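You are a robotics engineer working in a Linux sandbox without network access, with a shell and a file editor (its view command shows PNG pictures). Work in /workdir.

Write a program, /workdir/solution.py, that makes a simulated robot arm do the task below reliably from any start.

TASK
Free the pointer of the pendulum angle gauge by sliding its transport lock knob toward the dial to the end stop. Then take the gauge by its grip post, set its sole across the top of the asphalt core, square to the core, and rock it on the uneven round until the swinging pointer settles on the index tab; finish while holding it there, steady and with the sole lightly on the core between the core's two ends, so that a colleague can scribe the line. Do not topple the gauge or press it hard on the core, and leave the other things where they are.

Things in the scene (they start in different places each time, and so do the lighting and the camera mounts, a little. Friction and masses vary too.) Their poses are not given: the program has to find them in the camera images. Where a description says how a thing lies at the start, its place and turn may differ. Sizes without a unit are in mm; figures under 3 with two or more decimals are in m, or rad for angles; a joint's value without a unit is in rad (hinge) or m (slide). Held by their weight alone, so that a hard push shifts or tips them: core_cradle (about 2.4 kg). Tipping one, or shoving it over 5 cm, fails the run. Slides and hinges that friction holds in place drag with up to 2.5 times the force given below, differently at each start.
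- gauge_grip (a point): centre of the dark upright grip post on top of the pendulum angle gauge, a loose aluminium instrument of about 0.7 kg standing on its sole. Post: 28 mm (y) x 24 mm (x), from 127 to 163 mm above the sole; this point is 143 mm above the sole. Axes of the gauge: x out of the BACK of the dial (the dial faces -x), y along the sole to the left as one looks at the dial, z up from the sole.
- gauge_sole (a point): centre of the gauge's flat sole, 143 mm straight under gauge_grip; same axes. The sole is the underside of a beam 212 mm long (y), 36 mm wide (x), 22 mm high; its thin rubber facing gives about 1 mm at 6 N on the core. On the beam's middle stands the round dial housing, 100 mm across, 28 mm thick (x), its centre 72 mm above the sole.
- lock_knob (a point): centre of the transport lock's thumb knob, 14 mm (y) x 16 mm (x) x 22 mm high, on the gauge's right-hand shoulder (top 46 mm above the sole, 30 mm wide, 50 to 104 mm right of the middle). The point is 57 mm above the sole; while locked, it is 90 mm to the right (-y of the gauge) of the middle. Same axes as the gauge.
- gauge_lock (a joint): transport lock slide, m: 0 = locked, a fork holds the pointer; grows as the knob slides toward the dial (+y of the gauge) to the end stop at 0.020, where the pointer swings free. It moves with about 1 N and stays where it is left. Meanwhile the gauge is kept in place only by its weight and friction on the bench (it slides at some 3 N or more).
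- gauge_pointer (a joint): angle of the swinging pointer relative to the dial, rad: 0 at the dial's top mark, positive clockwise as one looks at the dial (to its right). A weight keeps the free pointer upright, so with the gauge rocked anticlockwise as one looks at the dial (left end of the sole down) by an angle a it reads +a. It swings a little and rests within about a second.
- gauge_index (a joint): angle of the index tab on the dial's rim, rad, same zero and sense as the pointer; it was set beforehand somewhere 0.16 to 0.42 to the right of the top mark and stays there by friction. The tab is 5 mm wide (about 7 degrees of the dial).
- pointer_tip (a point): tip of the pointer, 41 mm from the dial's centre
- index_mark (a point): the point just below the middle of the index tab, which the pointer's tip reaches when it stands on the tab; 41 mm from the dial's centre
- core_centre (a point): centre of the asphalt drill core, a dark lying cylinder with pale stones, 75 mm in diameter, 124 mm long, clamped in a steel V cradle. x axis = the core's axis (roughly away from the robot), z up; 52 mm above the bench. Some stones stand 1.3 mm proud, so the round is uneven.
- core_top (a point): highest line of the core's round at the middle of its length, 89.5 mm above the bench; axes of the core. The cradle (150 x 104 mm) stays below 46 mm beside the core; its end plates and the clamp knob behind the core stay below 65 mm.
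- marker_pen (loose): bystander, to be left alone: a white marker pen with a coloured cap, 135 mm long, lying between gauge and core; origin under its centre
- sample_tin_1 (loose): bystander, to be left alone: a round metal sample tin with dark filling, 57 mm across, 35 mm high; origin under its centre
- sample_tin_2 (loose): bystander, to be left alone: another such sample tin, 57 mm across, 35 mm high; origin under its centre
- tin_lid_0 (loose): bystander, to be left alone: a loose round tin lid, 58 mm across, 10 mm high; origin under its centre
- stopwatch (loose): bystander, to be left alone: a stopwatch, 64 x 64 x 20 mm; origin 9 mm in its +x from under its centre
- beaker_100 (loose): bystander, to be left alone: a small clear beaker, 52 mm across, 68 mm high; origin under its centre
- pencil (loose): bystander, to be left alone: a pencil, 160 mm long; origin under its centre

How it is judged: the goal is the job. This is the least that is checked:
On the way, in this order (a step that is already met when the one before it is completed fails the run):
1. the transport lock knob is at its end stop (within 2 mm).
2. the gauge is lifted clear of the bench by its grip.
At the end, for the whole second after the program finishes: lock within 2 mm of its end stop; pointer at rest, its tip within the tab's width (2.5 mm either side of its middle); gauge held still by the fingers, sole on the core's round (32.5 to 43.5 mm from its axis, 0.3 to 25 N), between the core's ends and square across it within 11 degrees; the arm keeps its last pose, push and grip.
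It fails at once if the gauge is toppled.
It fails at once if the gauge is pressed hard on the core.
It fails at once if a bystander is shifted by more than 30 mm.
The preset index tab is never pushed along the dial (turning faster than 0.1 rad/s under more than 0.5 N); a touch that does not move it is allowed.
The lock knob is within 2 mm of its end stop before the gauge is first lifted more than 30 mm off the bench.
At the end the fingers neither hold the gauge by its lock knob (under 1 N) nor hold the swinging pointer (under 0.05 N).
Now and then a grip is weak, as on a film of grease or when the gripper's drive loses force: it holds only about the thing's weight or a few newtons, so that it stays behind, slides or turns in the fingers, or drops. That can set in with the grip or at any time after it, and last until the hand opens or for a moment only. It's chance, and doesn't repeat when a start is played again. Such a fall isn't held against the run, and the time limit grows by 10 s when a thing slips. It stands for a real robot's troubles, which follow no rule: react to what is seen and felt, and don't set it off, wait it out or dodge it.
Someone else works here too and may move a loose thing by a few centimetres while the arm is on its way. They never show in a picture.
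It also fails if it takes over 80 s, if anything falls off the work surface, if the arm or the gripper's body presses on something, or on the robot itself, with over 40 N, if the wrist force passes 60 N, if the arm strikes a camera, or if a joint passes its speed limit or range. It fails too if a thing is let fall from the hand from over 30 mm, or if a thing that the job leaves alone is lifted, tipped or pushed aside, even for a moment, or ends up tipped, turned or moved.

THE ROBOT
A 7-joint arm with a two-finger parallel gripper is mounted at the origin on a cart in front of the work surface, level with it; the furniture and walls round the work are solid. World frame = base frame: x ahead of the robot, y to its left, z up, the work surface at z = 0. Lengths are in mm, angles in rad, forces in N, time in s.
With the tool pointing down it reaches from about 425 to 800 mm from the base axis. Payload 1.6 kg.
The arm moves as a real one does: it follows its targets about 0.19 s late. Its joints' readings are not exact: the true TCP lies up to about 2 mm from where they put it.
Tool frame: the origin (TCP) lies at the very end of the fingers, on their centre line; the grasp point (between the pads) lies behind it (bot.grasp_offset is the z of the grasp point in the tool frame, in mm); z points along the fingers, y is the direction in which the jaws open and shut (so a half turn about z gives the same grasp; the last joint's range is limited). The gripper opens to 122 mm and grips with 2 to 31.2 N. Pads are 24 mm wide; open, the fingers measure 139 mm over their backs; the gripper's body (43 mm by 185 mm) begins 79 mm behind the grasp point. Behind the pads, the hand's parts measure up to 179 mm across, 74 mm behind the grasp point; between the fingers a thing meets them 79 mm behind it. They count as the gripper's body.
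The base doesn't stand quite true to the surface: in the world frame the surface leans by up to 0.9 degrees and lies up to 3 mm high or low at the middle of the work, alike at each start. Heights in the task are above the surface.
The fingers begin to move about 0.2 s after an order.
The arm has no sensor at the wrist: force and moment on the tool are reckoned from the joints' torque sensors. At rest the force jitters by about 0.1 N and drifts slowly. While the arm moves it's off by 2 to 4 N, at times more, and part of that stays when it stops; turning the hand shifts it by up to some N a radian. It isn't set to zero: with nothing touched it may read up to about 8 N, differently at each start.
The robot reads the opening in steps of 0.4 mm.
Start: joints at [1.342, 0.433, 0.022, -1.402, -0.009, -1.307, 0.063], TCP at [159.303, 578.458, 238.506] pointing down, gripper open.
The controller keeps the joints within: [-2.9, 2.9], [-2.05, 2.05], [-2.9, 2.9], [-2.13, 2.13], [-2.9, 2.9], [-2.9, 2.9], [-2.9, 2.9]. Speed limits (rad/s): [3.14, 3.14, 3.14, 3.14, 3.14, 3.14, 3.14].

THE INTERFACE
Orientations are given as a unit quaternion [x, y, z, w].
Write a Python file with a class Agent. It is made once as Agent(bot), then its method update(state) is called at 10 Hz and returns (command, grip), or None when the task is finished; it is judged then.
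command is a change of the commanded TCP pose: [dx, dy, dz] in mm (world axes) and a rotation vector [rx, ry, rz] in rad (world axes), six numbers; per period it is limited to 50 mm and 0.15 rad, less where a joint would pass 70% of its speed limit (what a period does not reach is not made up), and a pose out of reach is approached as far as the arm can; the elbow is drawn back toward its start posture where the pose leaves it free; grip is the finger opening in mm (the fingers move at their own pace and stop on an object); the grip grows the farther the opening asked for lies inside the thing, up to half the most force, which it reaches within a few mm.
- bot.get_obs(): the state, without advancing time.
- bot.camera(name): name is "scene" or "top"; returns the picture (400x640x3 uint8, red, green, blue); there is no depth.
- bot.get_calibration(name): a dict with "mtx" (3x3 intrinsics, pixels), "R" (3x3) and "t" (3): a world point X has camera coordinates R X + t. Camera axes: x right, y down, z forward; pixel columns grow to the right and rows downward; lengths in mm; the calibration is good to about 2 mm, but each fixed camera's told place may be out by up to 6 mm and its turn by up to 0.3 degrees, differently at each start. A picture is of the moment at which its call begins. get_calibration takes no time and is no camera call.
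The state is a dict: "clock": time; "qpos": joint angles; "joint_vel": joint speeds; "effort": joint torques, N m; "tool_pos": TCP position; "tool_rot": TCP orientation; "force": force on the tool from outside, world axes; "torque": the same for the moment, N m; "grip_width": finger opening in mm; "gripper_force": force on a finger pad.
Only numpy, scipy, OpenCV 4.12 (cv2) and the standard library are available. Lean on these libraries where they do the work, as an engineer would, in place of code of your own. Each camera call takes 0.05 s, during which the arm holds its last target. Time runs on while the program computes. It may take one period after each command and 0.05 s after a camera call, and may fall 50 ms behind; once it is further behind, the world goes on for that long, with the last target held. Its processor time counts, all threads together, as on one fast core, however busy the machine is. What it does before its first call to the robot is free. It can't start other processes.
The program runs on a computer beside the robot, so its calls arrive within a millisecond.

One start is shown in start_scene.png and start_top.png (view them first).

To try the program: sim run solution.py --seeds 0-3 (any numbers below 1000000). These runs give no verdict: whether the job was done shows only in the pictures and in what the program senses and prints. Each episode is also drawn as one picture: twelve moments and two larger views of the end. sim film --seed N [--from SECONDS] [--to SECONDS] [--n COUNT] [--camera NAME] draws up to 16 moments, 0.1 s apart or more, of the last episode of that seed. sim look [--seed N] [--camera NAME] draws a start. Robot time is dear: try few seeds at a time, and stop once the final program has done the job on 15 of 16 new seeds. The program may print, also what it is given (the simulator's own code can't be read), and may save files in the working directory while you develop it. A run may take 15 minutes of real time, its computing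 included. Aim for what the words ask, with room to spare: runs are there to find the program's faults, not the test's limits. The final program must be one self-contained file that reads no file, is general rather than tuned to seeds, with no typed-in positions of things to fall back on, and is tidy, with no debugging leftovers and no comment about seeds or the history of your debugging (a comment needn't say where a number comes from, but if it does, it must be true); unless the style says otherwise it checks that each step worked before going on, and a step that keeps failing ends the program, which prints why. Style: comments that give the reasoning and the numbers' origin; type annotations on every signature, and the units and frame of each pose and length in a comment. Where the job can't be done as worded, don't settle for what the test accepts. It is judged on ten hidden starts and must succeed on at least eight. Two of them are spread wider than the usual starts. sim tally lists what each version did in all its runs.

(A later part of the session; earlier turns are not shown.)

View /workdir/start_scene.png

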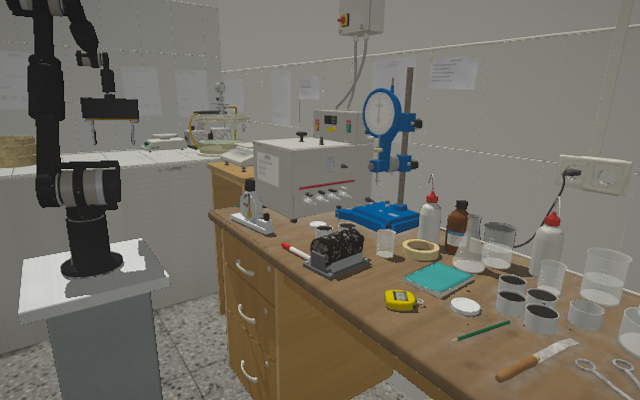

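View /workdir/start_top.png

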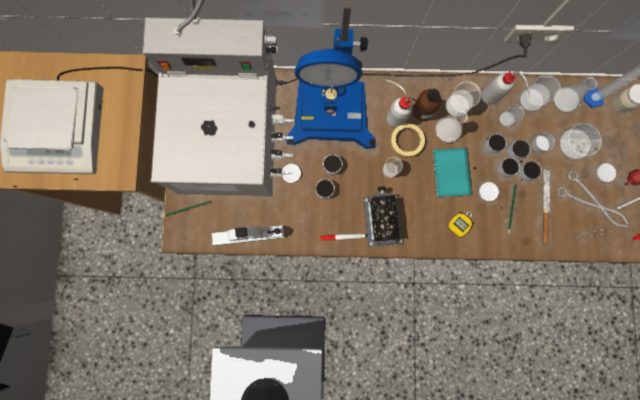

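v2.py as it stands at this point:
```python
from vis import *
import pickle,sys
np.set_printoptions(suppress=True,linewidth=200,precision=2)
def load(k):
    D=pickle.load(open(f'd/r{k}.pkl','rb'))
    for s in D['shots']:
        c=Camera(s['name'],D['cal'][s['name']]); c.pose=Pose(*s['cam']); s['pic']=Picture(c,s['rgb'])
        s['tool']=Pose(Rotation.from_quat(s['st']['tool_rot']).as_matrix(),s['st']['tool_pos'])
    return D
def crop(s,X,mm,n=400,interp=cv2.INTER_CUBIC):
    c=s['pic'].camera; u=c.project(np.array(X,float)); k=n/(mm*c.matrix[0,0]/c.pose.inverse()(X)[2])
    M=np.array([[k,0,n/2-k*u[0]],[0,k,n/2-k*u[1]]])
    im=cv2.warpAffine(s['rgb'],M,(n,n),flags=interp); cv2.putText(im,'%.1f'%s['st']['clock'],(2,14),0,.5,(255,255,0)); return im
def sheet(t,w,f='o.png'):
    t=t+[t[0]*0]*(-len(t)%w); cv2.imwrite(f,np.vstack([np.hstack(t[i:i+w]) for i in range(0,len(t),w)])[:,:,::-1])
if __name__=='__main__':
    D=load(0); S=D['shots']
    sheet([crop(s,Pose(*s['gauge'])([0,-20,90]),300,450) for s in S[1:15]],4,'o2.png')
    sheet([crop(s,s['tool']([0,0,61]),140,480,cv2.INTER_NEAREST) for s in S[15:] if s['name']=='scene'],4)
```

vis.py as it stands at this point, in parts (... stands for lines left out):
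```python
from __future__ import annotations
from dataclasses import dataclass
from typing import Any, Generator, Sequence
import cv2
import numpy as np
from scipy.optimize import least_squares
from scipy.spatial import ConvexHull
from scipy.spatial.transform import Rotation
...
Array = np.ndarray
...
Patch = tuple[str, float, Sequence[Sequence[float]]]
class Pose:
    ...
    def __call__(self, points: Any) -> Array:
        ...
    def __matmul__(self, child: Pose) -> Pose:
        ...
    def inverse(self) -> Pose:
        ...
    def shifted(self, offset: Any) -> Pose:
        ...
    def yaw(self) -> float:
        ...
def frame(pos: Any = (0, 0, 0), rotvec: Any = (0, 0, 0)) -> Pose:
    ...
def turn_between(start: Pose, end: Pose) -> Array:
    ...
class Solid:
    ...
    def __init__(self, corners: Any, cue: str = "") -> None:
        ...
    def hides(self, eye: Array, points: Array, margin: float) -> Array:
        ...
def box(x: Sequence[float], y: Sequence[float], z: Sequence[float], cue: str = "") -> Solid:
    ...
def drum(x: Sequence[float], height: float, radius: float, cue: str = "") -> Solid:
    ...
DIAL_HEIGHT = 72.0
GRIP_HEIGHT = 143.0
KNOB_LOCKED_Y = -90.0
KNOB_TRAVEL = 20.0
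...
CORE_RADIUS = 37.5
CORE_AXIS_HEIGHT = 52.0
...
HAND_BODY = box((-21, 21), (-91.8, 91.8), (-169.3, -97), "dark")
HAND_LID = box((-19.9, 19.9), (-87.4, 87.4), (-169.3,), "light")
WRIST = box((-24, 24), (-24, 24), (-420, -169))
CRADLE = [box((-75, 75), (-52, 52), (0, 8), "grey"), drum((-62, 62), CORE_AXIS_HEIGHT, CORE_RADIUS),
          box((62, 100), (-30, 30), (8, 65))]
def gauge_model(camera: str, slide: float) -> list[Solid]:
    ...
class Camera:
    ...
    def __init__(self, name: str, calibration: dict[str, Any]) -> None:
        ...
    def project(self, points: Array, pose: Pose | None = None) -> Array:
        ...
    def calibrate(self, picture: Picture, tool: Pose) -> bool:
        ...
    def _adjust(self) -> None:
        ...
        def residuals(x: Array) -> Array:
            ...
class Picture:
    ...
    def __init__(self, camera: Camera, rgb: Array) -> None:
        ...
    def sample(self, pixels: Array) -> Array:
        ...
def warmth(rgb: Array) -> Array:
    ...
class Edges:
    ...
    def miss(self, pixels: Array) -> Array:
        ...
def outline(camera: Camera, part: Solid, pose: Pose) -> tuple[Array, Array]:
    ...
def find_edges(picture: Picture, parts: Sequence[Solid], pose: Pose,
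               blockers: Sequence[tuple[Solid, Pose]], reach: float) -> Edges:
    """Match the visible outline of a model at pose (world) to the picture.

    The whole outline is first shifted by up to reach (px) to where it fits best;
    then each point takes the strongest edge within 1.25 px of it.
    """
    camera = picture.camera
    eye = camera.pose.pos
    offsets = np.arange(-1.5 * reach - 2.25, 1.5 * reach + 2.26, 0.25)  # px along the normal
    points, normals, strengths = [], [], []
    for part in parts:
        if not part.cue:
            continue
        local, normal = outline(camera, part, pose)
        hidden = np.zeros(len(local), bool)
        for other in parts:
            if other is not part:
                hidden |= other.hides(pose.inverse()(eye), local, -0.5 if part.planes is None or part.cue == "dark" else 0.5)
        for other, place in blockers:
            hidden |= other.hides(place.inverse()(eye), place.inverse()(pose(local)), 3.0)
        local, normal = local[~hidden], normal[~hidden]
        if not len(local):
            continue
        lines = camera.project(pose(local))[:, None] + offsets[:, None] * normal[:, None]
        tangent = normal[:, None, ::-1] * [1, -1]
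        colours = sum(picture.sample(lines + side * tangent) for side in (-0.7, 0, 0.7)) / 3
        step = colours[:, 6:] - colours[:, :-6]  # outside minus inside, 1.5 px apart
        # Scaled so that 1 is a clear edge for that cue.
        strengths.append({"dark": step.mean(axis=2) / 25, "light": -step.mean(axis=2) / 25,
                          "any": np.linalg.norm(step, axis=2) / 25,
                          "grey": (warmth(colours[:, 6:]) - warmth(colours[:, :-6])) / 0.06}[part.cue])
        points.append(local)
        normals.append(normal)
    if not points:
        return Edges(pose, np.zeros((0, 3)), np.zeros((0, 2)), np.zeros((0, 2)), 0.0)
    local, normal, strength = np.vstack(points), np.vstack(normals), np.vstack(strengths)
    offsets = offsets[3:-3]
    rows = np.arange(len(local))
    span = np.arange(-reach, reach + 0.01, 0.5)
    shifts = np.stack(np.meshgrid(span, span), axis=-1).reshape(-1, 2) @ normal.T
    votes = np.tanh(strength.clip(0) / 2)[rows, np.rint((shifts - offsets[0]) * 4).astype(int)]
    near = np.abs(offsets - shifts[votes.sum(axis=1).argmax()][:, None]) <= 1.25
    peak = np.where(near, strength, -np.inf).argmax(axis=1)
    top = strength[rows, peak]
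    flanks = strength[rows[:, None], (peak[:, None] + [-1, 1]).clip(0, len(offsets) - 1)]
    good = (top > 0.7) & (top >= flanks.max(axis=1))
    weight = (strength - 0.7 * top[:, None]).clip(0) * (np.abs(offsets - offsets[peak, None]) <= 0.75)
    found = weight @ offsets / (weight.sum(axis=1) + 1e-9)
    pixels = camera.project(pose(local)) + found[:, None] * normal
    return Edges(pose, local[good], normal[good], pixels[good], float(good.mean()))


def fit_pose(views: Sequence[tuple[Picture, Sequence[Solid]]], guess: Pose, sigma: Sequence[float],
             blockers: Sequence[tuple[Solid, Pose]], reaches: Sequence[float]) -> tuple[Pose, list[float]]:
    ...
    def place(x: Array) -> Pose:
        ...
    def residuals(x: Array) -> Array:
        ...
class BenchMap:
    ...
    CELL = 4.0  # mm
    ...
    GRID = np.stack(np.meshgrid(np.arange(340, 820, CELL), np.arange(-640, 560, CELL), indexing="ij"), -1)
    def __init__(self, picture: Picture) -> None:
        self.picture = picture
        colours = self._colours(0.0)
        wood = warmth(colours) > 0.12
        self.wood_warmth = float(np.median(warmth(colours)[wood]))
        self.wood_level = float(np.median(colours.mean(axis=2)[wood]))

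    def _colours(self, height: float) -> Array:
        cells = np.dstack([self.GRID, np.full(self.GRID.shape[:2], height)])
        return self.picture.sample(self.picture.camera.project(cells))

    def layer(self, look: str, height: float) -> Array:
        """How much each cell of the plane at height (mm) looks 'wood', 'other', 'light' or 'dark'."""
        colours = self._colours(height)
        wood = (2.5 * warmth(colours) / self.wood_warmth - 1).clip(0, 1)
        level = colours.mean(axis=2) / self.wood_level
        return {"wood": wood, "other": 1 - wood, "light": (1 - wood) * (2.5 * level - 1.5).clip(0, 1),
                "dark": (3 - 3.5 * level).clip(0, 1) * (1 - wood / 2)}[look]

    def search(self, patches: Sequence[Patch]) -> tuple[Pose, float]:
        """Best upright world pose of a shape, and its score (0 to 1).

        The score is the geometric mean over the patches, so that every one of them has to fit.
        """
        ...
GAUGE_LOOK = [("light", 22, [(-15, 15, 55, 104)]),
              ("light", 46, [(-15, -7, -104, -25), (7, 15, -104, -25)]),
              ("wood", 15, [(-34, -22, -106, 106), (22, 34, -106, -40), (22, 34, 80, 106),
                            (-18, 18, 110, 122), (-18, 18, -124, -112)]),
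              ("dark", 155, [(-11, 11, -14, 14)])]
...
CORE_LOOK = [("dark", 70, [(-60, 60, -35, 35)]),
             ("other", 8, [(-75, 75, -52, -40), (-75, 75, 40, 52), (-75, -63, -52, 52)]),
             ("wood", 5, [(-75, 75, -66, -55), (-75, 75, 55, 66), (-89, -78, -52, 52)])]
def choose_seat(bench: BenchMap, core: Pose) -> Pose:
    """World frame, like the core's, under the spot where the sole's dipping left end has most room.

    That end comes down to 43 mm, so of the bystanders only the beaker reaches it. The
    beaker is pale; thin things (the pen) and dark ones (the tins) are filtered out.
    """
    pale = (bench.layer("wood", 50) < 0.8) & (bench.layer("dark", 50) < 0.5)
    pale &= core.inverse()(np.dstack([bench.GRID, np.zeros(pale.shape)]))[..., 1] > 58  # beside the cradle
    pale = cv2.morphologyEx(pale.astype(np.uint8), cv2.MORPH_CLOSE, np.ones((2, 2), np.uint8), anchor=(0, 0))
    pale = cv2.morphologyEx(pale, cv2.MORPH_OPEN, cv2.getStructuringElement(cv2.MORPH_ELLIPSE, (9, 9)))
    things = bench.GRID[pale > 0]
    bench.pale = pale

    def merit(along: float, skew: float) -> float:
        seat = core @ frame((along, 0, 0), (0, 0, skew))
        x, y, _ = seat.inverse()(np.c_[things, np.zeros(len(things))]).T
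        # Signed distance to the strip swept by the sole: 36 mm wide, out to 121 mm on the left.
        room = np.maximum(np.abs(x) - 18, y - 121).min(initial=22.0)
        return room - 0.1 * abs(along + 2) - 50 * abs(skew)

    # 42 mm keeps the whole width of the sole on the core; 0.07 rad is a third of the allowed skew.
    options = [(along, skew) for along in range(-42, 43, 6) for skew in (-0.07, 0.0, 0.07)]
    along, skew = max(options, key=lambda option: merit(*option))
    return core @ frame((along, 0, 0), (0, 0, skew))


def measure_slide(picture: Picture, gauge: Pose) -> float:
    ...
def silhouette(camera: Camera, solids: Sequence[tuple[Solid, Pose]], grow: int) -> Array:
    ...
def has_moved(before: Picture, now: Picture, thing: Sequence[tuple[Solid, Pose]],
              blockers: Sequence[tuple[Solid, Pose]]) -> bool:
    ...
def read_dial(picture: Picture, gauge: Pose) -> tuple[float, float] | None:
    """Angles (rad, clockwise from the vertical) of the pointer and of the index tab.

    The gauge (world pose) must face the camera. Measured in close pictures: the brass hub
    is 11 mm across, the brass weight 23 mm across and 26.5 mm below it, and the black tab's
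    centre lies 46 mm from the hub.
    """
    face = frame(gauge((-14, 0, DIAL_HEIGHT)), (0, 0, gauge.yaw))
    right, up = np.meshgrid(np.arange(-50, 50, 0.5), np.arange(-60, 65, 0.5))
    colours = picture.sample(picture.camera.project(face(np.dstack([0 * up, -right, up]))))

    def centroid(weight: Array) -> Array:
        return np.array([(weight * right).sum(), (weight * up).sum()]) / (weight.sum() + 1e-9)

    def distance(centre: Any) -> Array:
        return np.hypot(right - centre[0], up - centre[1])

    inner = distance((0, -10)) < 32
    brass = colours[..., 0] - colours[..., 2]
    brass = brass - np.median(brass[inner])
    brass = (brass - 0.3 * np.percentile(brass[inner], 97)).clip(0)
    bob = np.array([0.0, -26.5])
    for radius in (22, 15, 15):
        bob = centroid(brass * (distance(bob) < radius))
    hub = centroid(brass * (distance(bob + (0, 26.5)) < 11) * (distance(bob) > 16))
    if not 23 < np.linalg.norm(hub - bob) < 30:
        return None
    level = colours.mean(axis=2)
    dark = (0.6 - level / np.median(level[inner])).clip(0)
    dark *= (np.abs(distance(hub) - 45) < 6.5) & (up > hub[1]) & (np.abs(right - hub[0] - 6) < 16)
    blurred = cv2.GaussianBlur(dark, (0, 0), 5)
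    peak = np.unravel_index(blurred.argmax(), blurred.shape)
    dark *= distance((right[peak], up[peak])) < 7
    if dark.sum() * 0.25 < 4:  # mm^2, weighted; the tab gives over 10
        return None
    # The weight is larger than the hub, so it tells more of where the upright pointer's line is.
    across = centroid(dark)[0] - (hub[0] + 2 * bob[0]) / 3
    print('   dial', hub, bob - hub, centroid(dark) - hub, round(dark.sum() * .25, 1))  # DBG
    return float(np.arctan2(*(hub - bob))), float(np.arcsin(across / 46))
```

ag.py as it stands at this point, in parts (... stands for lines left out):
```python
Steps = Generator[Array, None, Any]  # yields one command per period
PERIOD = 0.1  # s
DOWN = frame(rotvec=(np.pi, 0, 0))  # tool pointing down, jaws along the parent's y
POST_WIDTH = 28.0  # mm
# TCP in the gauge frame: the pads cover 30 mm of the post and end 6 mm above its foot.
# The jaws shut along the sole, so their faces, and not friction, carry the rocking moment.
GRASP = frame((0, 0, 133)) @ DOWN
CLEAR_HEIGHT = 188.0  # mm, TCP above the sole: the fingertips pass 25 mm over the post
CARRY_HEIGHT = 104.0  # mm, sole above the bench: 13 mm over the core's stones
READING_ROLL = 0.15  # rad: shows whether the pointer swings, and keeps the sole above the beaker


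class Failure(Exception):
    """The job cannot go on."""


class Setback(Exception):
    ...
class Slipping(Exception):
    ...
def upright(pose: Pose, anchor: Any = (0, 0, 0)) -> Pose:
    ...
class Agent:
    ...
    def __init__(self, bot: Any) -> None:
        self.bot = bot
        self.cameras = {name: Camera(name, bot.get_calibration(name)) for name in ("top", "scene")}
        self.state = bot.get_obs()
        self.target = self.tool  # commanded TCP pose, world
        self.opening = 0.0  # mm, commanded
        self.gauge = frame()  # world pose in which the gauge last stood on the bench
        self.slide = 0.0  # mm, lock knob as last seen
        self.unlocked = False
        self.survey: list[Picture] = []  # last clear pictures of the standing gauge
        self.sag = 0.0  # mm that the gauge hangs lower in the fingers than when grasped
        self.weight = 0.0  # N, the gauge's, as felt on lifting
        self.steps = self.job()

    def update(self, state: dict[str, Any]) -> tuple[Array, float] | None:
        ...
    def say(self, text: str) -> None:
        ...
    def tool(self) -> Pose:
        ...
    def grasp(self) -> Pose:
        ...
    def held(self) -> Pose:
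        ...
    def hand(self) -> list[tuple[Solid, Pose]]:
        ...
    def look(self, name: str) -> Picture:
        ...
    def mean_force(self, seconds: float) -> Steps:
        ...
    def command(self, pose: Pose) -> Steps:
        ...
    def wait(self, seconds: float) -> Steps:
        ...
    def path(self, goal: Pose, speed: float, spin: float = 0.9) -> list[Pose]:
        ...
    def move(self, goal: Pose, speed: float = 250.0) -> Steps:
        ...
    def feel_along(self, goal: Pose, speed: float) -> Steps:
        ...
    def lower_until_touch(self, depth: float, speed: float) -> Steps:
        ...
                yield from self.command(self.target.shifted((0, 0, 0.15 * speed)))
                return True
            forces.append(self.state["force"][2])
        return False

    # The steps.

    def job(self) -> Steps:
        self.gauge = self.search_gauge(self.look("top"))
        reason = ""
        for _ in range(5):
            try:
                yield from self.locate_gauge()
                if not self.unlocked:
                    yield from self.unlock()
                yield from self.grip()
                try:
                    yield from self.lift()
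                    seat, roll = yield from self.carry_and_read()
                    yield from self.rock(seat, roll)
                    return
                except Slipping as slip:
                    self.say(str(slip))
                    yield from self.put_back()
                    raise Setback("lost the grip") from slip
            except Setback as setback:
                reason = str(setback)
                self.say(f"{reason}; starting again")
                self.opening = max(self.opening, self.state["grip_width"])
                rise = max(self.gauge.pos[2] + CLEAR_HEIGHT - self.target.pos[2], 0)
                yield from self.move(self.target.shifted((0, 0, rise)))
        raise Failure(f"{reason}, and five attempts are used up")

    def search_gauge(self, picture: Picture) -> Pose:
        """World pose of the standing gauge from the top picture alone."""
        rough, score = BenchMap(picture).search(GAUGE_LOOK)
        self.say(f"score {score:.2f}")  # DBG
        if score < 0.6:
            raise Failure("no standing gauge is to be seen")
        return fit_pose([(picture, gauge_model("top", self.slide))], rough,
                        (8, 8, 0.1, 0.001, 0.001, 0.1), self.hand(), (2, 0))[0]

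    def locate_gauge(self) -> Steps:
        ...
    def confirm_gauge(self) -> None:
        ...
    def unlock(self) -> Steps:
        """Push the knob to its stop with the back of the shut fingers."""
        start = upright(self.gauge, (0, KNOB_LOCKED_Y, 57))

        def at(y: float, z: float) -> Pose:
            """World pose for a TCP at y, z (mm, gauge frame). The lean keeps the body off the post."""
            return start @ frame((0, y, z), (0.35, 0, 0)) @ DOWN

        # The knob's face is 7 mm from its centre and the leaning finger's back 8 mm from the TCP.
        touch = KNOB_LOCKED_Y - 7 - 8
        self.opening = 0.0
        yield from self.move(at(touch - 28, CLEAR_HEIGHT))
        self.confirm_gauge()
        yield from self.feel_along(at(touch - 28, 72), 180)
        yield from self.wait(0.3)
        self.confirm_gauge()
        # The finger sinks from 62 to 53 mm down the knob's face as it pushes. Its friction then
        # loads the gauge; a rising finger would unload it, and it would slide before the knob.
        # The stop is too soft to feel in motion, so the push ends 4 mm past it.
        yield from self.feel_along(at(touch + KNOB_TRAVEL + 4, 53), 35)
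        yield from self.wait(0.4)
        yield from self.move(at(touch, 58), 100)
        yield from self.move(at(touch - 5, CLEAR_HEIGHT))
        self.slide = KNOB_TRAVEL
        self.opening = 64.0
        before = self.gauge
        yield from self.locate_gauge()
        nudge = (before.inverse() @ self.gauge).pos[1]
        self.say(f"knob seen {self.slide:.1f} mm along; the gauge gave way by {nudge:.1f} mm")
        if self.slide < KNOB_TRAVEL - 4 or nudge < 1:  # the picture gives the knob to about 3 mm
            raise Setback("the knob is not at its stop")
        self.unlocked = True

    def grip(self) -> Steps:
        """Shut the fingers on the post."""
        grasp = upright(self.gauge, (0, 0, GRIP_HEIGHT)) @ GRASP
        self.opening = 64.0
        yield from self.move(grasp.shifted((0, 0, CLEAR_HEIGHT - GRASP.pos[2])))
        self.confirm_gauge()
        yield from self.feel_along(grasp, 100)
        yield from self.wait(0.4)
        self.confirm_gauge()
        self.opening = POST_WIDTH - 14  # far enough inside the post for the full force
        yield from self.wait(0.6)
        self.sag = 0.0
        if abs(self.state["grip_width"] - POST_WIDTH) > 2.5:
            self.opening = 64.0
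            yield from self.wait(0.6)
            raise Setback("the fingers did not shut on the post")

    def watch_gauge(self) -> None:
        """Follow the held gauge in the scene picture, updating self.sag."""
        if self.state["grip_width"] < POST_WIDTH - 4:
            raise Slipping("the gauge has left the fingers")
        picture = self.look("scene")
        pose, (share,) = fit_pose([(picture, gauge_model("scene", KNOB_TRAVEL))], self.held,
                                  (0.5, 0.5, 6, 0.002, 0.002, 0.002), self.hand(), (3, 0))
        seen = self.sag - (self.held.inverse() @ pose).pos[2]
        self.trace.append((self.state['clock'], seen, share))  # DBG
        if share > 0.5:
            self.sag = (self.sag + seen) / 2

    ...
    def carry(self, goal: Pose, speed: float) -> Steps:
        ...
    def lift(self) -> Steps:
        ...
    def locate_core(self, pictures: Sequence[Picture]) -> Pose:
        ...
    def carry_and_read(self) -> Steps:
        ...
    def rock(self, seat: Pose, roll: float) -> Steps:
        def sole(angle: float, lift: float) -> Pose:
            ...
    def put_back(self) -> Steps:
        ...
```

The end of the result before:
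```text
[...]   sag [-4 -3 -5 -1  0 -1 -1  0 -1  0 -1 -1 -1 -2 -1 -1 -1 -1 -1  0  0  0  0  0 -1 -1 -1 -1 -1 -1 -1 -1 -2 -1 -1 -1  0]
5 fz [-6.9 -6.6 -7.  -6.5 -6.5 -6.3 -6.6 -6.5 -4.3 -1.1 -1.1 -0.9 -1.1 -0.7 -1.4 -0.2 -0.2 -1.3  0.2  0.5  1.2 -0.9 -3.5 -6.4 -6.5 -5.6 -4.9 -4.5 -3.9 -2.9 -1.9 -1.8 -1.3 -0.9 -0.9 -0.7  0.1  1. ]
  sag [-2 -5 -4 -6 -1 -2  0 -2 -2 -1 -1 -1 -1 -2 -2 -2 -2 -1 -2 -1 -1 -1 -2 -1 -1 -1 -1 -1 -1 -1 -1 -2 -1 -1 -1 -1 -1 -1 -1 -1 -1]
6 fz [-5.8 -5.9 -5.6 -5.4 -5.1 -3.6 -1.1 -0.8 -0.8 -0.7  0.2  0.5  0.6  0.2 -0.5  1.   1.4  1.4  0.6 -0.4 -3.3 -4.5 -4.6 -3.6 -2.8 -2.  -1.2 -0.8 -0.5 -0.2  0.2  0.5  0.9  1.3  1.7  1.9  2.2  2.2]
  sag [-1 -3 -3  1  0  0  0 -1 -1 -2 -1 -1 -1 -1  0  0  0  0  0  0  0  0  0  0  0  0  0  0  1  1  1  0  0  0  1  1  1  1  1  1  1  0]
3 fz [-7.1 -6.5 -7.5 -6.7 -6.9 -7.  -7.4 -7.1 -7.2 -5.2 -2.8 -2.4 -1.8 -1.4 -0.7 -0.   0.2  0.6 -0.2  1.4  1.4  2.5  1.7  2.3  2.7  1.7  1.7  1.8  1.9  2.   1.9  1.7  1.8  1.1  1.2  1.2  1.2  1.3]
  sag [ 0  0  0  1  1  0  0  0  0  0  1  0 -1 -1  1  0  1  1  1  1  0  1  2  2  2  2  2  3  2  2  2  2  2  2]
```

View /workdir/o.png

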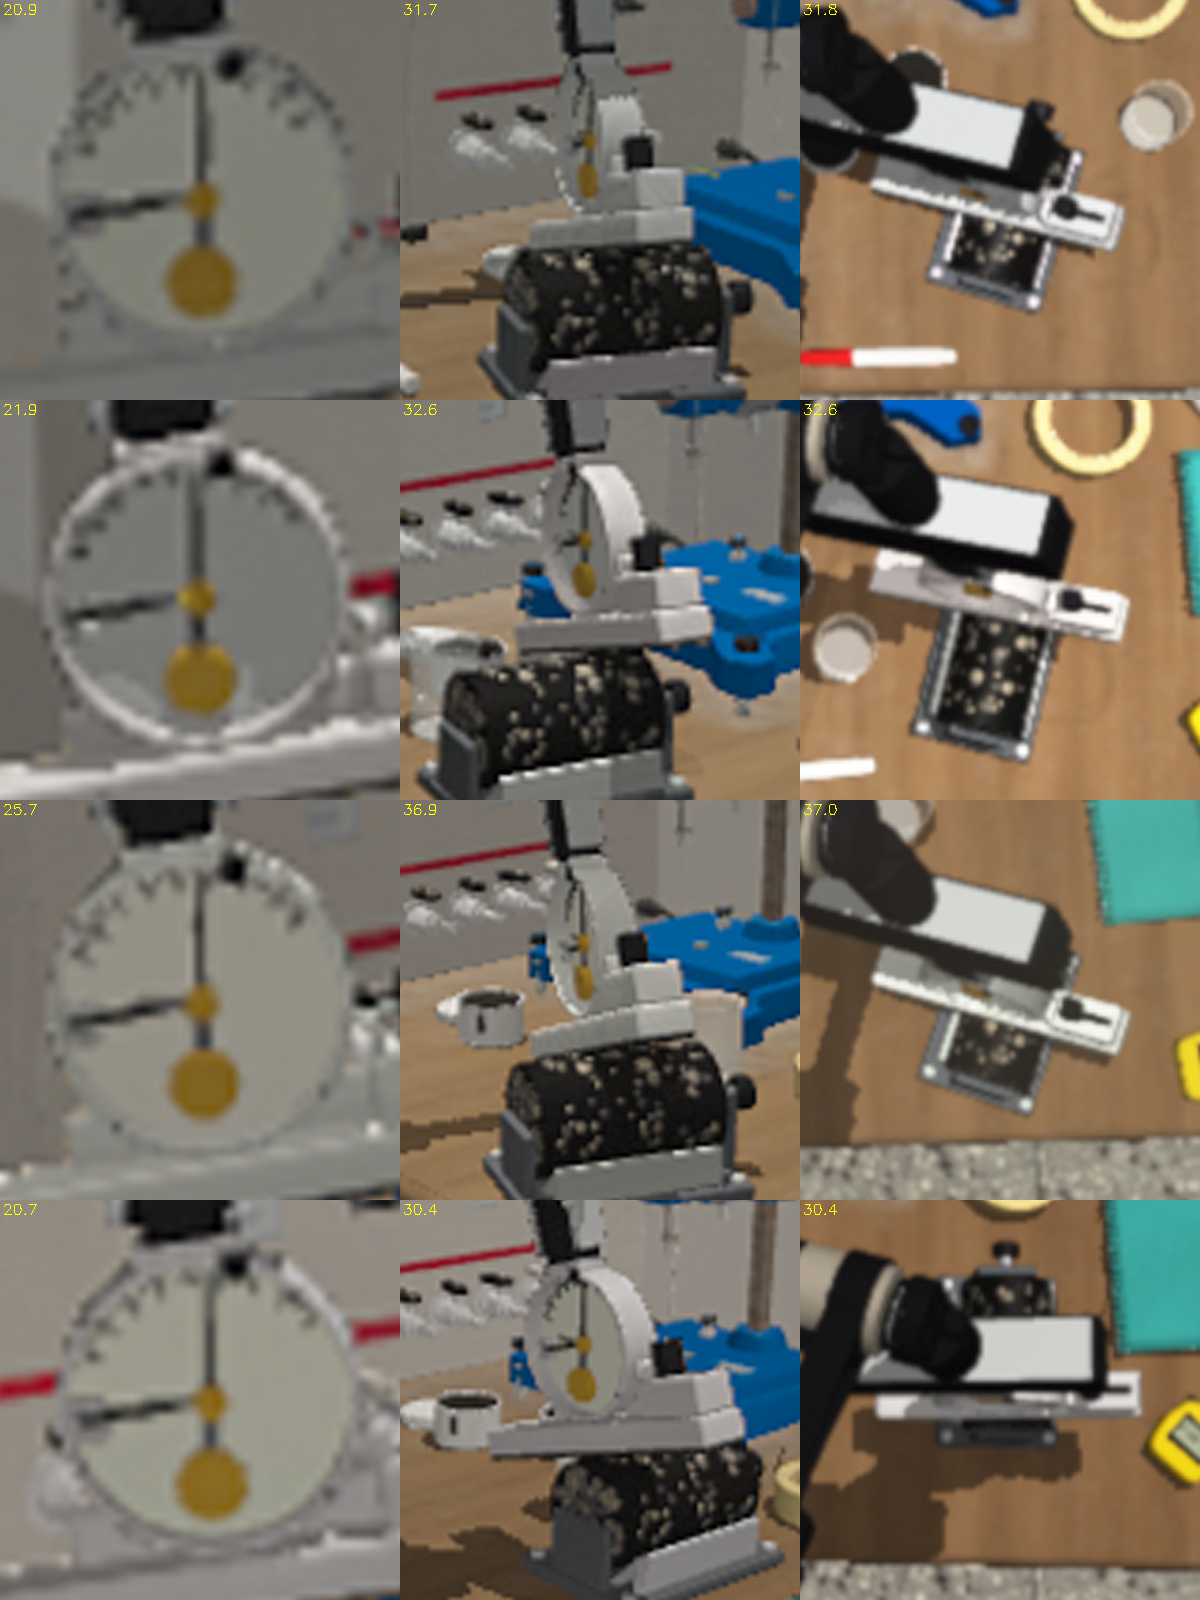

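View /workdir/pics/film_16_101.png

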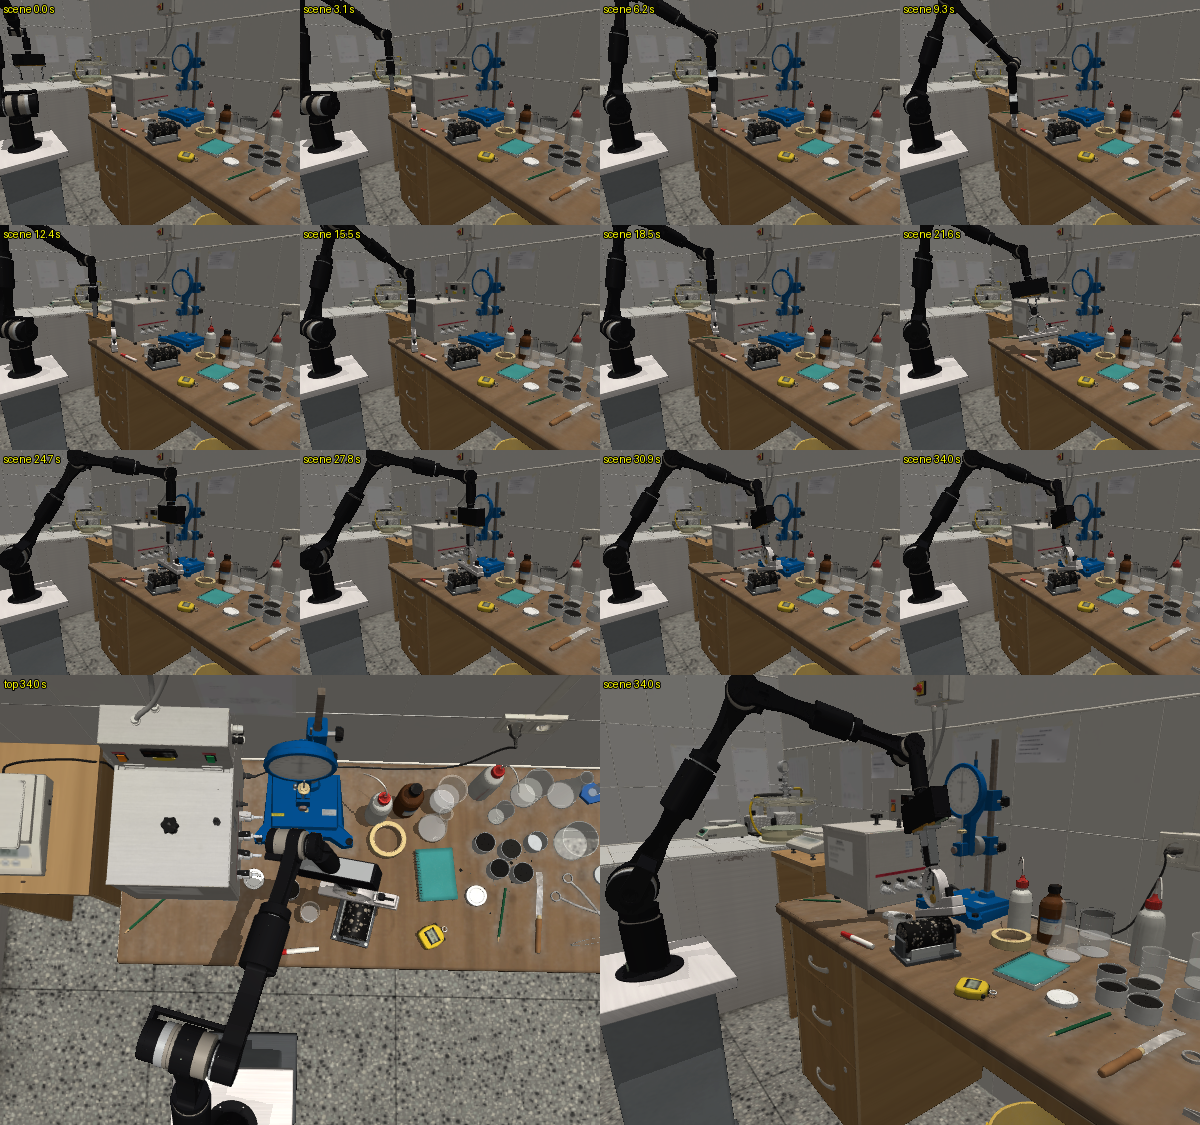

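```bash
cd /workdir; python3 - <<'E'
s=open('vis.py').read()
a=s.index("        wood = warmth(colours) > 0.12"); b=s.index("    def _colours")
s=s[:a]+'''        # The lamps' colour varies, so the wood and the grey things set their own references.
        warm = warmth(colours)
        wood = warm > np.percentile(warm, [25, 85]).mean()
        self.grey_warmth = float(np.median(warm[~wood]))
        self.wood_warmth = float(np.median(warm[wood]))
        self.wood_level = float(np.median(colours.mean(axis=2)[wood]))

'''+s[b:]
s=s.replace("""        wood = (2.5 * warmth(colours) / self.wood_warmth - 1).clip(0, 1)
""","""        wood = (2.5 * (warmth(colours) - self.grey_warmth) / (self.wood_warmth - self.grey_warmth) - 1).clip(0, 1)
""")
s=s.replace("    bench.pale = pale\n","    bench.pale = pale  # DBG\n")
s=s.replace("""        for other in parts:
            if other is not part:
                hidden |= other.hides(pose.inverse()(eye), local, -0.5 if part.planes is None or part.cue == "dark" else 0.5)
""","""        # Where two light parts meet there is no edge to see; where a dark one meets them there is.
        margin = 0.5 if part.cue == "any" else -0.5
        for other in parts:
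            if other is not part:
                hidden |= other.hides(pose.inverse()(eye), local, margin)
""")
a=s.index("    level = colours.mean(axis=2)\n    dark = (0.6"); b=s.index("    # The weight is larger")
s=s[:a]+'''    level = colours.mean(axis=2)
    level = level / np.median(level[inner])
    # The stretch of the rim on which the tab can lie at the reading roll.
    rim = (np.abs(distance(hub) - 45) < 6.5) & (up > hub[1]) & (np.abs(right - hub[0] - 9) < 16)
    spot = np.unravel_index(np.where(rim, cv2.GaussianBlur(level, (0, 0), 4), np.inf).argmin(), level.shape)
    if level[spot] > 0.6:
        return None
    dark = ((1 + level[spot]) / 2 - level).clip(0) * rim * (distance((right[spot], up[spot])) < 6.5)
'''+s[b:]
s=s.replace("round(dark.sum() * .25, 1))","round(float(level[spot]), 2))")
open('vis.py','w').write(s)

s=open('ag.py').read()
s=s.replace('''CARRY_HEIGHT = 104.0  # mm, sole above the bench: 13 mm over the core's stones
READING_ROLL = 0.15  # rad: shows whether the pointer swings, and keeps the sole above the beaker
''','''HOVER = 16.0  # mm, sole above the core's top: room for stones, the reading roll and 5 mm of error
CARRY_HEIGHT = CORE_AXIS_HEIGHT + CORE_RADIUS + HOVER  # mm, sole above the bench: over every bystander
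READING_ROLL = 0.08  # rad: moves a locked pointer's weight by 2 mm, which shows
PRESS = 6.5  # N on the core: light, yet above the 2 to 4 N error of the felt force
OPEN = 64.0  # mm: 18 mm of room on either side of the post
SHUT = POST_WIDTH - 14  # mm: far enough inside the post for the full grip
''')
a=s.index("    def job(self)"); b=s.index("    def search_gauge")
s=s[:a]+'''    def job(self) -> Steps:
        self.gauge = self.search_gauge(self.look("top"))
        reason = ""
        for _ in range(5):
            try:
                yield from self.locate_gauge()
                if not self.unlocked or self.slide < KNOB_TRAVEL - 4:
                    yield from self.unlock()
                self.locate_core(self.survey[0])
                yield from self.grip()
                yield from self.take_to_core()
                yield from self.work_on_core()
                return
            except Setback as setback:
                reason = str(setback)
                self.say(f"{reason}; starting again")
                rise = max(self.gauge.pos[2] + CLEAR_HEIGHT - self.target.pos[2], 0)
                yield from self.move(self.target.shifted((0, 0, rise)))
        raise Failure(f"{reason}, and five attempts are used up")

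'''+s[b:]
s=s.replace("score < 0.6:\n            raise Failure(\"no standing","score < 0.5:\n            raise Failure(\"no standing")
s=s.replace("touch + KNOB_TRAVEL + 4, 53","touch + KNOB_TRAVEL + 6, 53").replace("ends 4 mm past","ends 6 mm past")
s=s.replace("self.opening = 64.0","self.opening = OPEN").replace("self.opening = POST_WIDTH - 14  # far enough inside the post for the full force","self.opening = SHUT")
s=s.replace("""        self.weight = 0.0  # N, the gauge's, as felt on lifting
""","""        self.core = frame()  # world pose
        self.seat = frame()  # world frame like the core's, under the spot chosen for the sole
""")
a=s.index("    def watch_gauge")
s=s[:a]+'''    def locate_core(self, picture: Picture) -> None:
        """Find the core in a top picture and choose the sole's seat on it."""
        rough, score = BenchMap(picture).search(CORE_LOOK)
        rough = rough.shifted((0, 0, self.gauge.pos[2]))  # the bench's height, as measured at the gauge
        pose, (share,) = fit_pose([(picture, CRADLE)], rough, (8, 8, 0.1, 0.001, 0.001, 0.1), [], (3, 1, 0))
        if score < 0.5 or share < 0.5:
            raise Failure("the core is not to be seen")
        self.core = upright(pose)
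        self.seat = choose_seat(BenchMap(self.survey[0]), self.core)
        self.say(f"core {pose.pos} {pose.yaw:.3f} {score:.2f} {share:.2f} seat {(self.core.inverse() @ self.seat).pos[0]:.0f}")  # DBG

    def see_in_hand(self, roll_sigma: float) -> Pose | None:
        """The gauge as seen, in the frame it is thought to have; None if it isn't seen clearly."""
        pose, (share,) = fit_pose([(self.look("scene"), gauge_model("scene", KNOB_TRAVEL))], self.held,
                                  (0.5, 0.5, 6, roll_sigma, 0.002, 0.002), self.hand(), (6, 0))
        self.trace.append((self.state['clock'], self.sag - (self.held.inverse() @ pose).pos[2], share, self.state['gripper_force'], self.state['grip_width']))  # DBG
        return self.held.inverse() @ pose if share > 0.5 else None

    trace = []  # DBG

    def check_grip(self, strict: bool = True) -> None:
        """Follow the gauge's sag; raise if it is gone or, when strict, if it is held badly."""
        if self.state["grip_width"] < POST_WIDTH - 4:
            self.opening = OPEN
            raise Setback("the gauge has dropped out of the fingers")
        seen = self.see_in_hand(0.002)
        if seen:
            self.sag -= seen.pos[2] / 2  # averaged, as single pictures scatter by about 2 mm
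        if strict and self.state["gripper_force"] < 10:  # a sound grip reads 15.6 N
            raise Slipping("the grip has gone weak")
        if strict and self.sag > 6:
            raise Slipping("the gauge has slid in the fingers")

    def carry(self, goal: Pose, speed: float, strict: bool = True) -> Steps:
        """Move the held gauge to goal (world), watching the grip; a picture stretches each step by half."""
        for pose in self.path(goal @ self.grasp, 1.5 * speed, 1.3):
            yield from self.command(pose)
            self.check_grip(strict)

    def sole(self, angle: float, gap: float, offset: float = 0.0) -> Pose:
        """World pose of the gauge rocked left end down by angle (rad), gap (mm) off the round at the seat.

        The sole's centre lies offset (mm) to the left of where the sole touches.
        """
        return self.seat @ frame((0, 0, CORE_AXIS_HEIGHT), (-angle, 0, 0)) @ frame((0, offset, CORE_RADIUS + gap))

    def take_to_core(self) -> Steps:
        """Lift the gauge and carry it over the seat; if it slips, make for the nearer support."""
        home = upright(self.gauge)
        try:
            rest = yield from self.mean_force(0.2)
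            yield from self.move(self.target.shifted((0, 0, 12)), 40)
            yield from self.wait(0.2)
            load = rest - (yield from self.mean_force(0.2))
            self.check_grip()
            self.say(f"weight {load[2]:.1f} sag {self.sag:.1f} gf {self.state['gripper_force']:.1f}")  # DBG
            if load[2] < 4:  # the gauge weighs about 7 N
                raise Slipping("the gauge stays behind")
            yield from self.carry(home.shifted((0, 0, CARRY_HEIGHT)), 200)
            yield from self.carry(self.sole(0, HOVER), 330)
        except Slipping as slip:
            if np.linalg.norm(self.target.pos - home.pos) < np.linalg.norm(self.target.pos - self.seat.pos):
                yield from self.put_back()
                raise Setback(str(slip)) from slip
            self.say(f"{slip}; going on to the core")
            yield from self.carry(self.sole(0, HOVER), 330, strict=False)
            yield from self.regrip_on_core()

    def put_back(self) -> Steps:
        """Stand the gauge where it was taken from and let go."""
        home = upright(self.gauge, (0, 0, GRIP_HEIGHT))
        if np.linalg.norm((home.pos - self.target.pos)[:2]) > 10:
            yield from self.carry(home.shifted((0, 0, CARRY_HEIGHT)), 330, strict=False)
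        if self.held.pos[2] > home.pos[2] + 10:
            yield from self.carry(home.shifted((0, 0, 10)), 200, strict=False)
        yield from self.wait(0.2)
        yield from self.lower_until_touch(self.target.pos[2] - (home @ GRASP).pos[2] + 2, 15)
        self.opening = OPEN
        yield from self.wait(0.7)

    def regrip_on_core(self) -> Steps:
        """Let the core bear the level gauge and take a fresh grip.

        Square across the core it can only tip along its sole, and that way the barely opened
        fingers cage the post. It may rest on the core already, so it is turned on the spot.
        """
        here = self.target @ self.grasp.inverse()
        yield from self.move(Pose(self.seat.rot, here.pos) @ self.grasp)
        yield from self.wait(0.2)
        height = (self.sole(0, 2) @ GRASP).pos[2]  # the stones hold the sole some 2 mm off the round
        yield from self.lower_until_touch(self.target.pos[2] - height, 12)
        self.opening = POST_WIDTH + 8
        yield from self.wait(0.4)
        yield from self.move(self.target.shifted((0, 0, height - self.target.pos[2])), 80)
        yield from self.wait(0.3)
        self.opening = SHUT
        yield from self.wait(0.5)
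        self.sag = 0.0
        yield from self.move(self.target.shifted((0, 0, HOVER - 2)), 60)

    def work_on_core(self) -> Steps:
        """From hovering over the seat: read the tab, set the sole down and rock it to the tab."""
        reason = ""
        index = None
        for _ in range(3):
            try:
                yield from self.confirm_core()
                if index is None:
                    index = yield from self.read_index()
                yield from self.set_down_and_rock(index)
                return
            except Slipping as slip:
                reason = str(slip)
                self.say(f"{reason}; taking a fresh grip")
                yield from self.regrip_on_core()
        raise Failure(f"{reason}, three times over")

    def confirm_core(self) -> Steps:
        """If somebody has moved the core, step aside to see it from above and come back over it."""
        picture = self.look("scene")
        gauge = [(part, self.held) for part in gauge_model("scene", KNOB_TRAVEL)]
        if has_moved(self.survey[1], picture, [(part, self.core) for part in CRADLE], self.hand() + gauge):
            self.say("the core has been moved")
            yield from self.carry(upright(self.gauge).shifted((0, 0, CARRY_HEIGHT)), 330, strict=False)
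            self.survey = [self.look(name) for name in self.cameras]
            self.locate_core(self.survey[0])
            yield from self.carry(self.sole(0, HOVER), 330, strict=False)

    def read_index(self) -> Steps:
        """Show the dial to the scene camera; return the hand's roll (rad) that puts the pointer on the tab.

        Square across the core the dial is seen too slantwise to read, so it is read beforehand.
        """
        spot = self.sole(0, HOVER).pos
        sight = spot - self.cameras["scene"].pose.pos
        facing = frame(spot, (0, 0, np.arctan2(sight[1], sight[0]))) @ frame(rotvec=(-READING_ROLL, 0, 0))
        yield from self.carry(facing, 200)
        yield from self.wait(0.5)
        readings = []
        for _ in range(12):
            # Creeping sideways puts the tab on different pixels in each picture.
            yield from self.command(self.target.shifted(0.5 * facing.rot[:, 1]))
            picture = self.look("scene")
            reading = read_dial(picture, self.held)
            if reading:
                readings.append((reading[0], reading[1] - np.arcsin(self.held.rot[2, 1])))
            if len(readings) == 5:
                break
        else:
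            raise Slipping("the dial cannot be read")
        self.say(f"readings {np.array(readings).T * 1000}")  # DBG
        pointer, index = np.median(readings, axis=0)
        if pointer < -0.65 * READING_ROLL:
            self.unlocked = False
            yield from self.put_back()
            raise Setback("the pointer does not swing")
        if not 0.11 < index < 0.47:  # it is set between 0.16 and 0.42
            raise Slipping("the tab is not where it can be")
        picture.camera.calibrate(picture, self.tool)
        self.say(f"the index tab stands at {index:.3f} rad")
        return float(index)

    def roll_on_core(self, start: float, end: float, index: float, free: Array) -> Steps:
        """Roll the sole on the round from start to end (rad), keeping the light push on it.

        free is the force (N, world) felt with the gauge in the air. The sole rolls without sliding,
        and its centre comes onto the round at the angle index.
        """
        count = max(int(abs(end - start) / 0.01), 1)  # 0.1 rad/s on average
        eased = [t * t * (3 - 2 * t) for t in np.arange(1, count + 1) / count]
        axis = self.seat((0, 0, CORE_AXIS_HEIGHT))
        for share in [0.0] * 4 + eased + [1.0] * 15:
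            angle = start + share * (end - start)
            normal = self.held.rot[:, 2]
            gap = (self.held.pos - axis) @ normal - CORE_RADIUS
            # The arm's servo integrates its position error into force, some 6 N/s per mm.
            # So the target goes a little beyond the measured pose, in proportion to the force error.
            gap += np.clip(0.25 * ((self.state["force"] - free) @ normal - PRESS), -1.5, 2.0)
            gap = max(gap, -8.0)  # a weak grip must not let the fingers slide down to the dial
            yield from self.command(self.sole(angle, gap, CORE_RADIUS * (index - angle)) @ self.grasp)

    def set_down_and_rock(self, index: float) -> Steps:
        """Set the sole level on the core, rock it to index (rad), and check the result."""
        yield from self.carry(self.sole(0, 12, CORE_RADIUS * index), 200)
        yield from self.wait(0.3)
        free = yield from self.mean_force(0.2)
        self.check_grip()
        width = self.state["grip_width"]
        if not (yield from self.lower_until_touch(22, 8)):
            raise Slipping("the sole is not felt to touch the core")
        self.say(f"touch {(self.sole(0, 0).inverse() @ self.held).pos[2]:.1f} sag {self.sag:.1f}")  # DBG
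        yield from self.roll_on_core(0.0, index, index, free)
        press = ((yield from self.mean_force(0.8)) - free) @ self.held.rot[:, 2]
        self.check_grip(strict=False)
        seen = self.see_in_hand(0.05)
        turned = turn_between(frame(), seen)[0] if seen else 0.0
        self.say(f"final press {press:.1f} gap {(self.sole(index, 0).inverse() @ self.held).pos} turned {turned:.3f} width {self.state['grip_width'] - width:.1f} sag {self.sag:.1f} roll err {turn_between(self.target, self.tool) * 1000}")  # DBG
        self.look("top")  # DBG
        # A post that has turned between the pads forces them apart, by 0.3 mm per 0.01 rad.
        if abs(turned) > 0.05 or abs(self.state["grip_width"] - width) > 1 or self.state["gripper_force"] < 10:
            fault = "the gauge is no longer held true"
        elif not 2.5 < press < 14:
            fault = "the push on the core is not right"
        else:
            return
        yield from self.roll_on_core(index, 0.0, index, free)
        raise Slipping(fault)
'''
open('ag.py','w').write(s)
E
sed -i 's/print(i+98,/print(i+98,np.r_[m.grey_warmth,m.wood_warmth,m.wood_level],/' t3.py; python3 t3.py | head -30
cat > t6.py <<'E'
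from v2 import *
for k in (1,3,4,5,6):
    D=load(k); out={0:[],8:[],15:[]}
    for s in D['shots']:
        if s['name']!='scene' or s['st']['gripper_force']<10: continue
        held=s['tool']@(frame((0,0,133))@frame(rotvec=(np.pi,0,0))).inverse()
        bl=[(HAND_BODY,s['tool']),(WRIST,s['tool'])]+[(box((-12,12),(j*14,j*22.5),(-97,0)),s['tool']) for j in(-1,1)]
        for o in out:
            p,(sh,)=fit_pose([(s['pic'],gauge_model('scene',20))],held.shifted((0,0,o)),(0.5,0.5,6,.002,.002,.002),bl,(6,0))
            out[o].append(round(-(held.inverse()@p).pos[2]) if sh>.5 else 99)
    for o in out: print(k,o,*out[o])
E
python3 t6.py
```

```text
100 [  0.03   0.2  130.14] [494.51 173.36  -0.07   0.9    0.83   0.57] [ 589.79 -216.58    0.1     0.93    1.  ] [ 0. -0.]
101 [  0.03   0.2  128.15] [502.11  87.21  -0.46   0.95   0.98   2.88] [ 561.41 -294.07   -0.25    0.93    0.97] [42.  0.]
102 [  0.03   0.18 109.06] [498.1  121.18  -0.13   0.9    0.88  -0.42] [ 610.41 -324.02   -0.06    0.93    1.  ] [ 0. -0.]
103 [  0.02   0.19 135.  ] [531.65  70.1    0.01   0.99   0.94   0.97] [ 550.81 -244.04   -0.03    0.93    1.  ] [ 0. -0.]
104 [  0.03   0.19 120.73] [471.79 125.86   0.07   0.95   0.89   3.4 ] [ 538.45 -242.79   -0.16    0.93    1.  ] [0. 0.]
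105 [  0.01   0.19 131.84] [539.82 105.77   0.08   0.99   0.87   1.09] [ 544.98 -325.3    -0.07    0.94    1.  ] [0. 0.]
106 [  0.03   0.19 109.2 ] [531.33 -55.45  -0.41   0.92   0.89  -0.08] [ 522.72 -327.08   -0.31    0.93    1.  ] [0. 0.]
107 [  0.     0.2  114.85] [476.79  -7.71  -0.     0.98   0.93  -1.68] [ 559.2  -271.15    0.17    0.93    1.  ] [ 0. -0.]
108 [  0.03   0.19 104.62] [528.65 106.42   0.     0.99   0.91  -0.23] [ 657.12 -224.05    0.1     0.96    1.  ] [-42.     0.07]
109 [  0.03   0.19 117.8 ] [523.29  63.59  -0.38   0.92   0.88  -1.34] [ 616.29 -312.15   -0.13    0.94    1.  ] [ 0. -0.]
110 [ 0.04  0.2  98.77] [451.56  25.08  -0.02   0.92   0.9    0.69] [ 547.54 -374.85   -0.03    0.92    1.  ] [0. 0.]
111 [  0.06   0.22 107.09] [492.4  -51.33  -0.33   0.95   0.94   1.  ] [ 624.42 -313.01    0.16    0.96    1.  ] [ 0. -0.]
112 [  0.04   0.21 105.19] [517.89  32.32  -0.35   0.97   0.9    0.08] [ 589.69 -402.37   -0.24    0.95    1.  ] [42.  0.]
113 [  0.02   0.18 119.34] [515.91  70.12  -0.26   0.95   0.89   2.9 ] [ 556.82 -329.14   -0.31    0.92    1.  ] [ 0. -0.]
114 [  0.01   0.21 131.42] [507.32 -67.41  -0.22   0.97   0.99  -0.42] [ 542.48 -350.88   -0.12    0.93    1.  ] [ 0. -0.]
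115 [  0.     0.18 129.49] [494.94  11.7    0.02   0.93   0.99  -0.66] [ 591.82 -319.67   -0.17    0.94    1.  ] [0. 0.]
116 [  0.01   0.19 133.18] [513.64  72.97  -0.11   0.99   0.99   0.77] [ 598.11 -292.92   -0.12    0.9     1.  ] [ 0. -0.]
117 [  0.03   0.19 116.82] [517.15 -15.27  -0.37   0.98   0.9    2.17] [ 611.43 -327.96   -0.21    0.93    1.  ] [ 0. -0.]
118 [  0.01   0.2  106.93] [536.16  91.97  -0.22   0.96   0.97   2.05] [ 528.44 -386.47    0.1     0.95    1.  ] [0. 0.]
119 [  0.02   0.18 121.92] [507.16  67.59  -0.13   0.86   0.97   0.58] [ 577.77 -320.     -0.36    0.93    1.  ] [ 0. -0.]
120 [  0.01   0.19 137.6 ] [561.35  24.7   -0.2    0.95   1.     1.24] [ 610.27 -256.81   -0.18    0.94    1.  ] [0. 0.]
121 [  0.02   0.18 108.11] [484.58 126.99   0.21   0.94   0.94   1.45] [ 553.64 -188.44   -0.18    0.94    1.  ] [ 0. -0.]
122 [  0.04   0.19 108.43] [557.12 -62.14  -0.58   0.92   1.    -0.41] [ 557.71 -376.5    -0.33    0.94    1.  ] [ 0. -0.]
123 [  0.04   0.2  113.63] [540.55  17.79  -0.59   0.97   0.96   1.39] [ 563.2  -314.69   -0.26    0.95    1.  ] [ 0. -0.]
124 [  0.04   0.2  124.27] [487.51 -25.34   0.1    0.95   0.92  -0.71] [ 523.24 -336.18   -0.06    0.93    1.  ] [ 0. -0.]
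125 [  0.02   0.21 119.12] [539.26 145.45   0.08   0.97   0.79  -1.32] [ 558.76 -259.97    0.06    0.91    1.  ] [0. 0.]
126 [  0.03   0.2  112.55] [512.28  95.58   0.15   0.97   0.9   -1.02] [ 602.5  -378.85    0.14    0.94    1.  ] [ 0. -0.]
127 [  0.02   0.18 100.42] [525.7  -31.47   0.12   0.94   0.94  -0.48] [ 565.21 -302.64    0.05    0.93    1.  ] [0. 0.]
128 [  0.03   0.19 122.86] [511.27 115.56  -0.06   0.95   0.92   0.64] [ 558.71 -331.51    0.09    0.95    1.  ] [0. 0.]
129 [ 0.04  0.21 99.85] [509.11 160.71  -0.07   0.97   0.97   0.55] [ 589.54 -374.14   -0.01    0.93    1.  ] [-42.   0.]
1 0 -5 -4 -5 -6 -4 -3 -2 -3 -3 -3 -3 -3 -3 -3 -2 -4 -3 -3 -2 -3 -3 -3 -2 -2 -2 -3 -3 -2 -2 -2 -2 -2 -2 -2 -2 -1 -1 -1 -1 -1 -2 -2 -4
1 8 -5 -5 -5 -6 -7 -3 -3 -3 -3 -3 -3 -3 -3 -3 -3 -4 -4 -3 -3 -2 -3 -4 -2 -2 -2 -3 -3 -2 -2 -2 -2 -2 -2 -2 -2 -2 -1 -1 -2 -2 -2 -2 -4
1 15 -6 -5 -5 -6 -7 -7 -4 -6 -4 -2 -3 -3 -3 -3 -5 -4 -5 -6 -5 -5 -5 -5 -5 -6 -5 -2 -5 -2 -3 -2 -3 -3 -1 -1 -3 -1 -2 -3 -4 -2 -4 -3 -4
3 0 0 0 0 1 1 -1 0 -1 0 0 1 0 -1 -1 0 1 1 1 1 1 1 1 0 1 1 0 2 2 2 2 2 3 3 2 2 2 2 2 1 2
3 8 -1 -1 -2 1 2 -2 0 1 0 1 0 1 0 0 0 0 1 1 1 1 1 0 1 1 1 -1 2 2 2 2 2 2 3 2 2 2 2 2 2 -1
3 15 -2 -1 -3 1 -3 -4 0 1 1 1 1 0 0 0 1 1 1 1 1 1 1 1 1 1 1 1 2 2 2 2 2 2 2 2 2 1 2 2 1 1
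4 0 -4 -3 -6 -1 0 0 0 0 -1 0 -1 -1 -1 -2 -1 -1 -1 -1 -1 -1 -1 -1 -1 -1 0 0 0 0 0 -1 -2 -1 -1 -1 -1 -1 -1 -1 0 -1 0 0 -3
4 8 -5 -3 -6 -1 0 -1 0 0 -1 0 -1 -1 -1 -2 -2 -1 -1 -2 -1 -1 -1 -1 -1 -1 0 0 0 -1 0 -1 -1 -1 -1 -1 -1 -1 -1 -2 -1 -1 -1 0 -2
4 15 -5 0 -2 -1 0 0 0 -1 -1 0 -1 -1 -1 -1 -1 -1 -1 -1 -1 -1 -1 -1 -1 -1 0 0 0 -1 0 0 -1 -1 -1 -1 -1 0 0 -2 -2 -1 -1 -1 -2
5 0 -2 -1 -1 0 -1 -2 0 -2 -2 -1 -1 -1 -1 -2 -2 -2 -2 -1 -2 -1 -1 -1 -2 -1 -2 -2 -1 -1 -1 -1 -1 -1 -1 -1 -1 -1 -2 -1 -1 -1 -1 -1 -1 -1 -1 -1 -1
5 8 -6 -6 -6 -7 -1 -2 0 -2 -2 -1 -1 -2 -2 -2 -2 -1 -2 -1 -2 -1 -1 -2 -2 -2 -2 -2 -2 -2 -2 -1 -1 -1 -1 -1 -1 -1 -2 -1 -1 -1 -1 -1 -1 -1 -2 -2 -4
5 15 -6 -4 -6 -7 -7 -2 0 -2 -2 -7 -7 -2 -1 -1 -1 -1 -3 -2 -2 -1 -1 -2 -2 2 -3 -2 -2 -2 -2 0 0 -1 -1 -1 0 -1 -1 -1 -1 -1 -1 -1 -1 0 -2 -1 -4
6 0 -1 -2 -1 1 0 0 0 -1 -1 -2 -1 -1 -1 -1 0 0 0 0 0 0 0 0 0 0 0 0 0 0 0 0 0 0 0 1 0 1 0 0 1 1 1 1 1 1 1 1 1 0
6 8 -3 -4 -4 -4 0 0 0 -1 -1 -2 -1 -1 -1 -1 0 0 0 0 0 0 0 0 0 0 0 0 0 0 0 0 0 0 0 0 0 1 0 0 1 1 0 1 1 1 0 0 -1 1
6 15 -3 -4 -3 1 0 0 0 -1 -1 -1 -1 -1 -1 0 -2 0 0 0 0 0 0 0 0 0 0 0 0 0 0 0 0 0 0 0 0 1 0 1 1 0 0 1 1 0 1 0 -1 1
```

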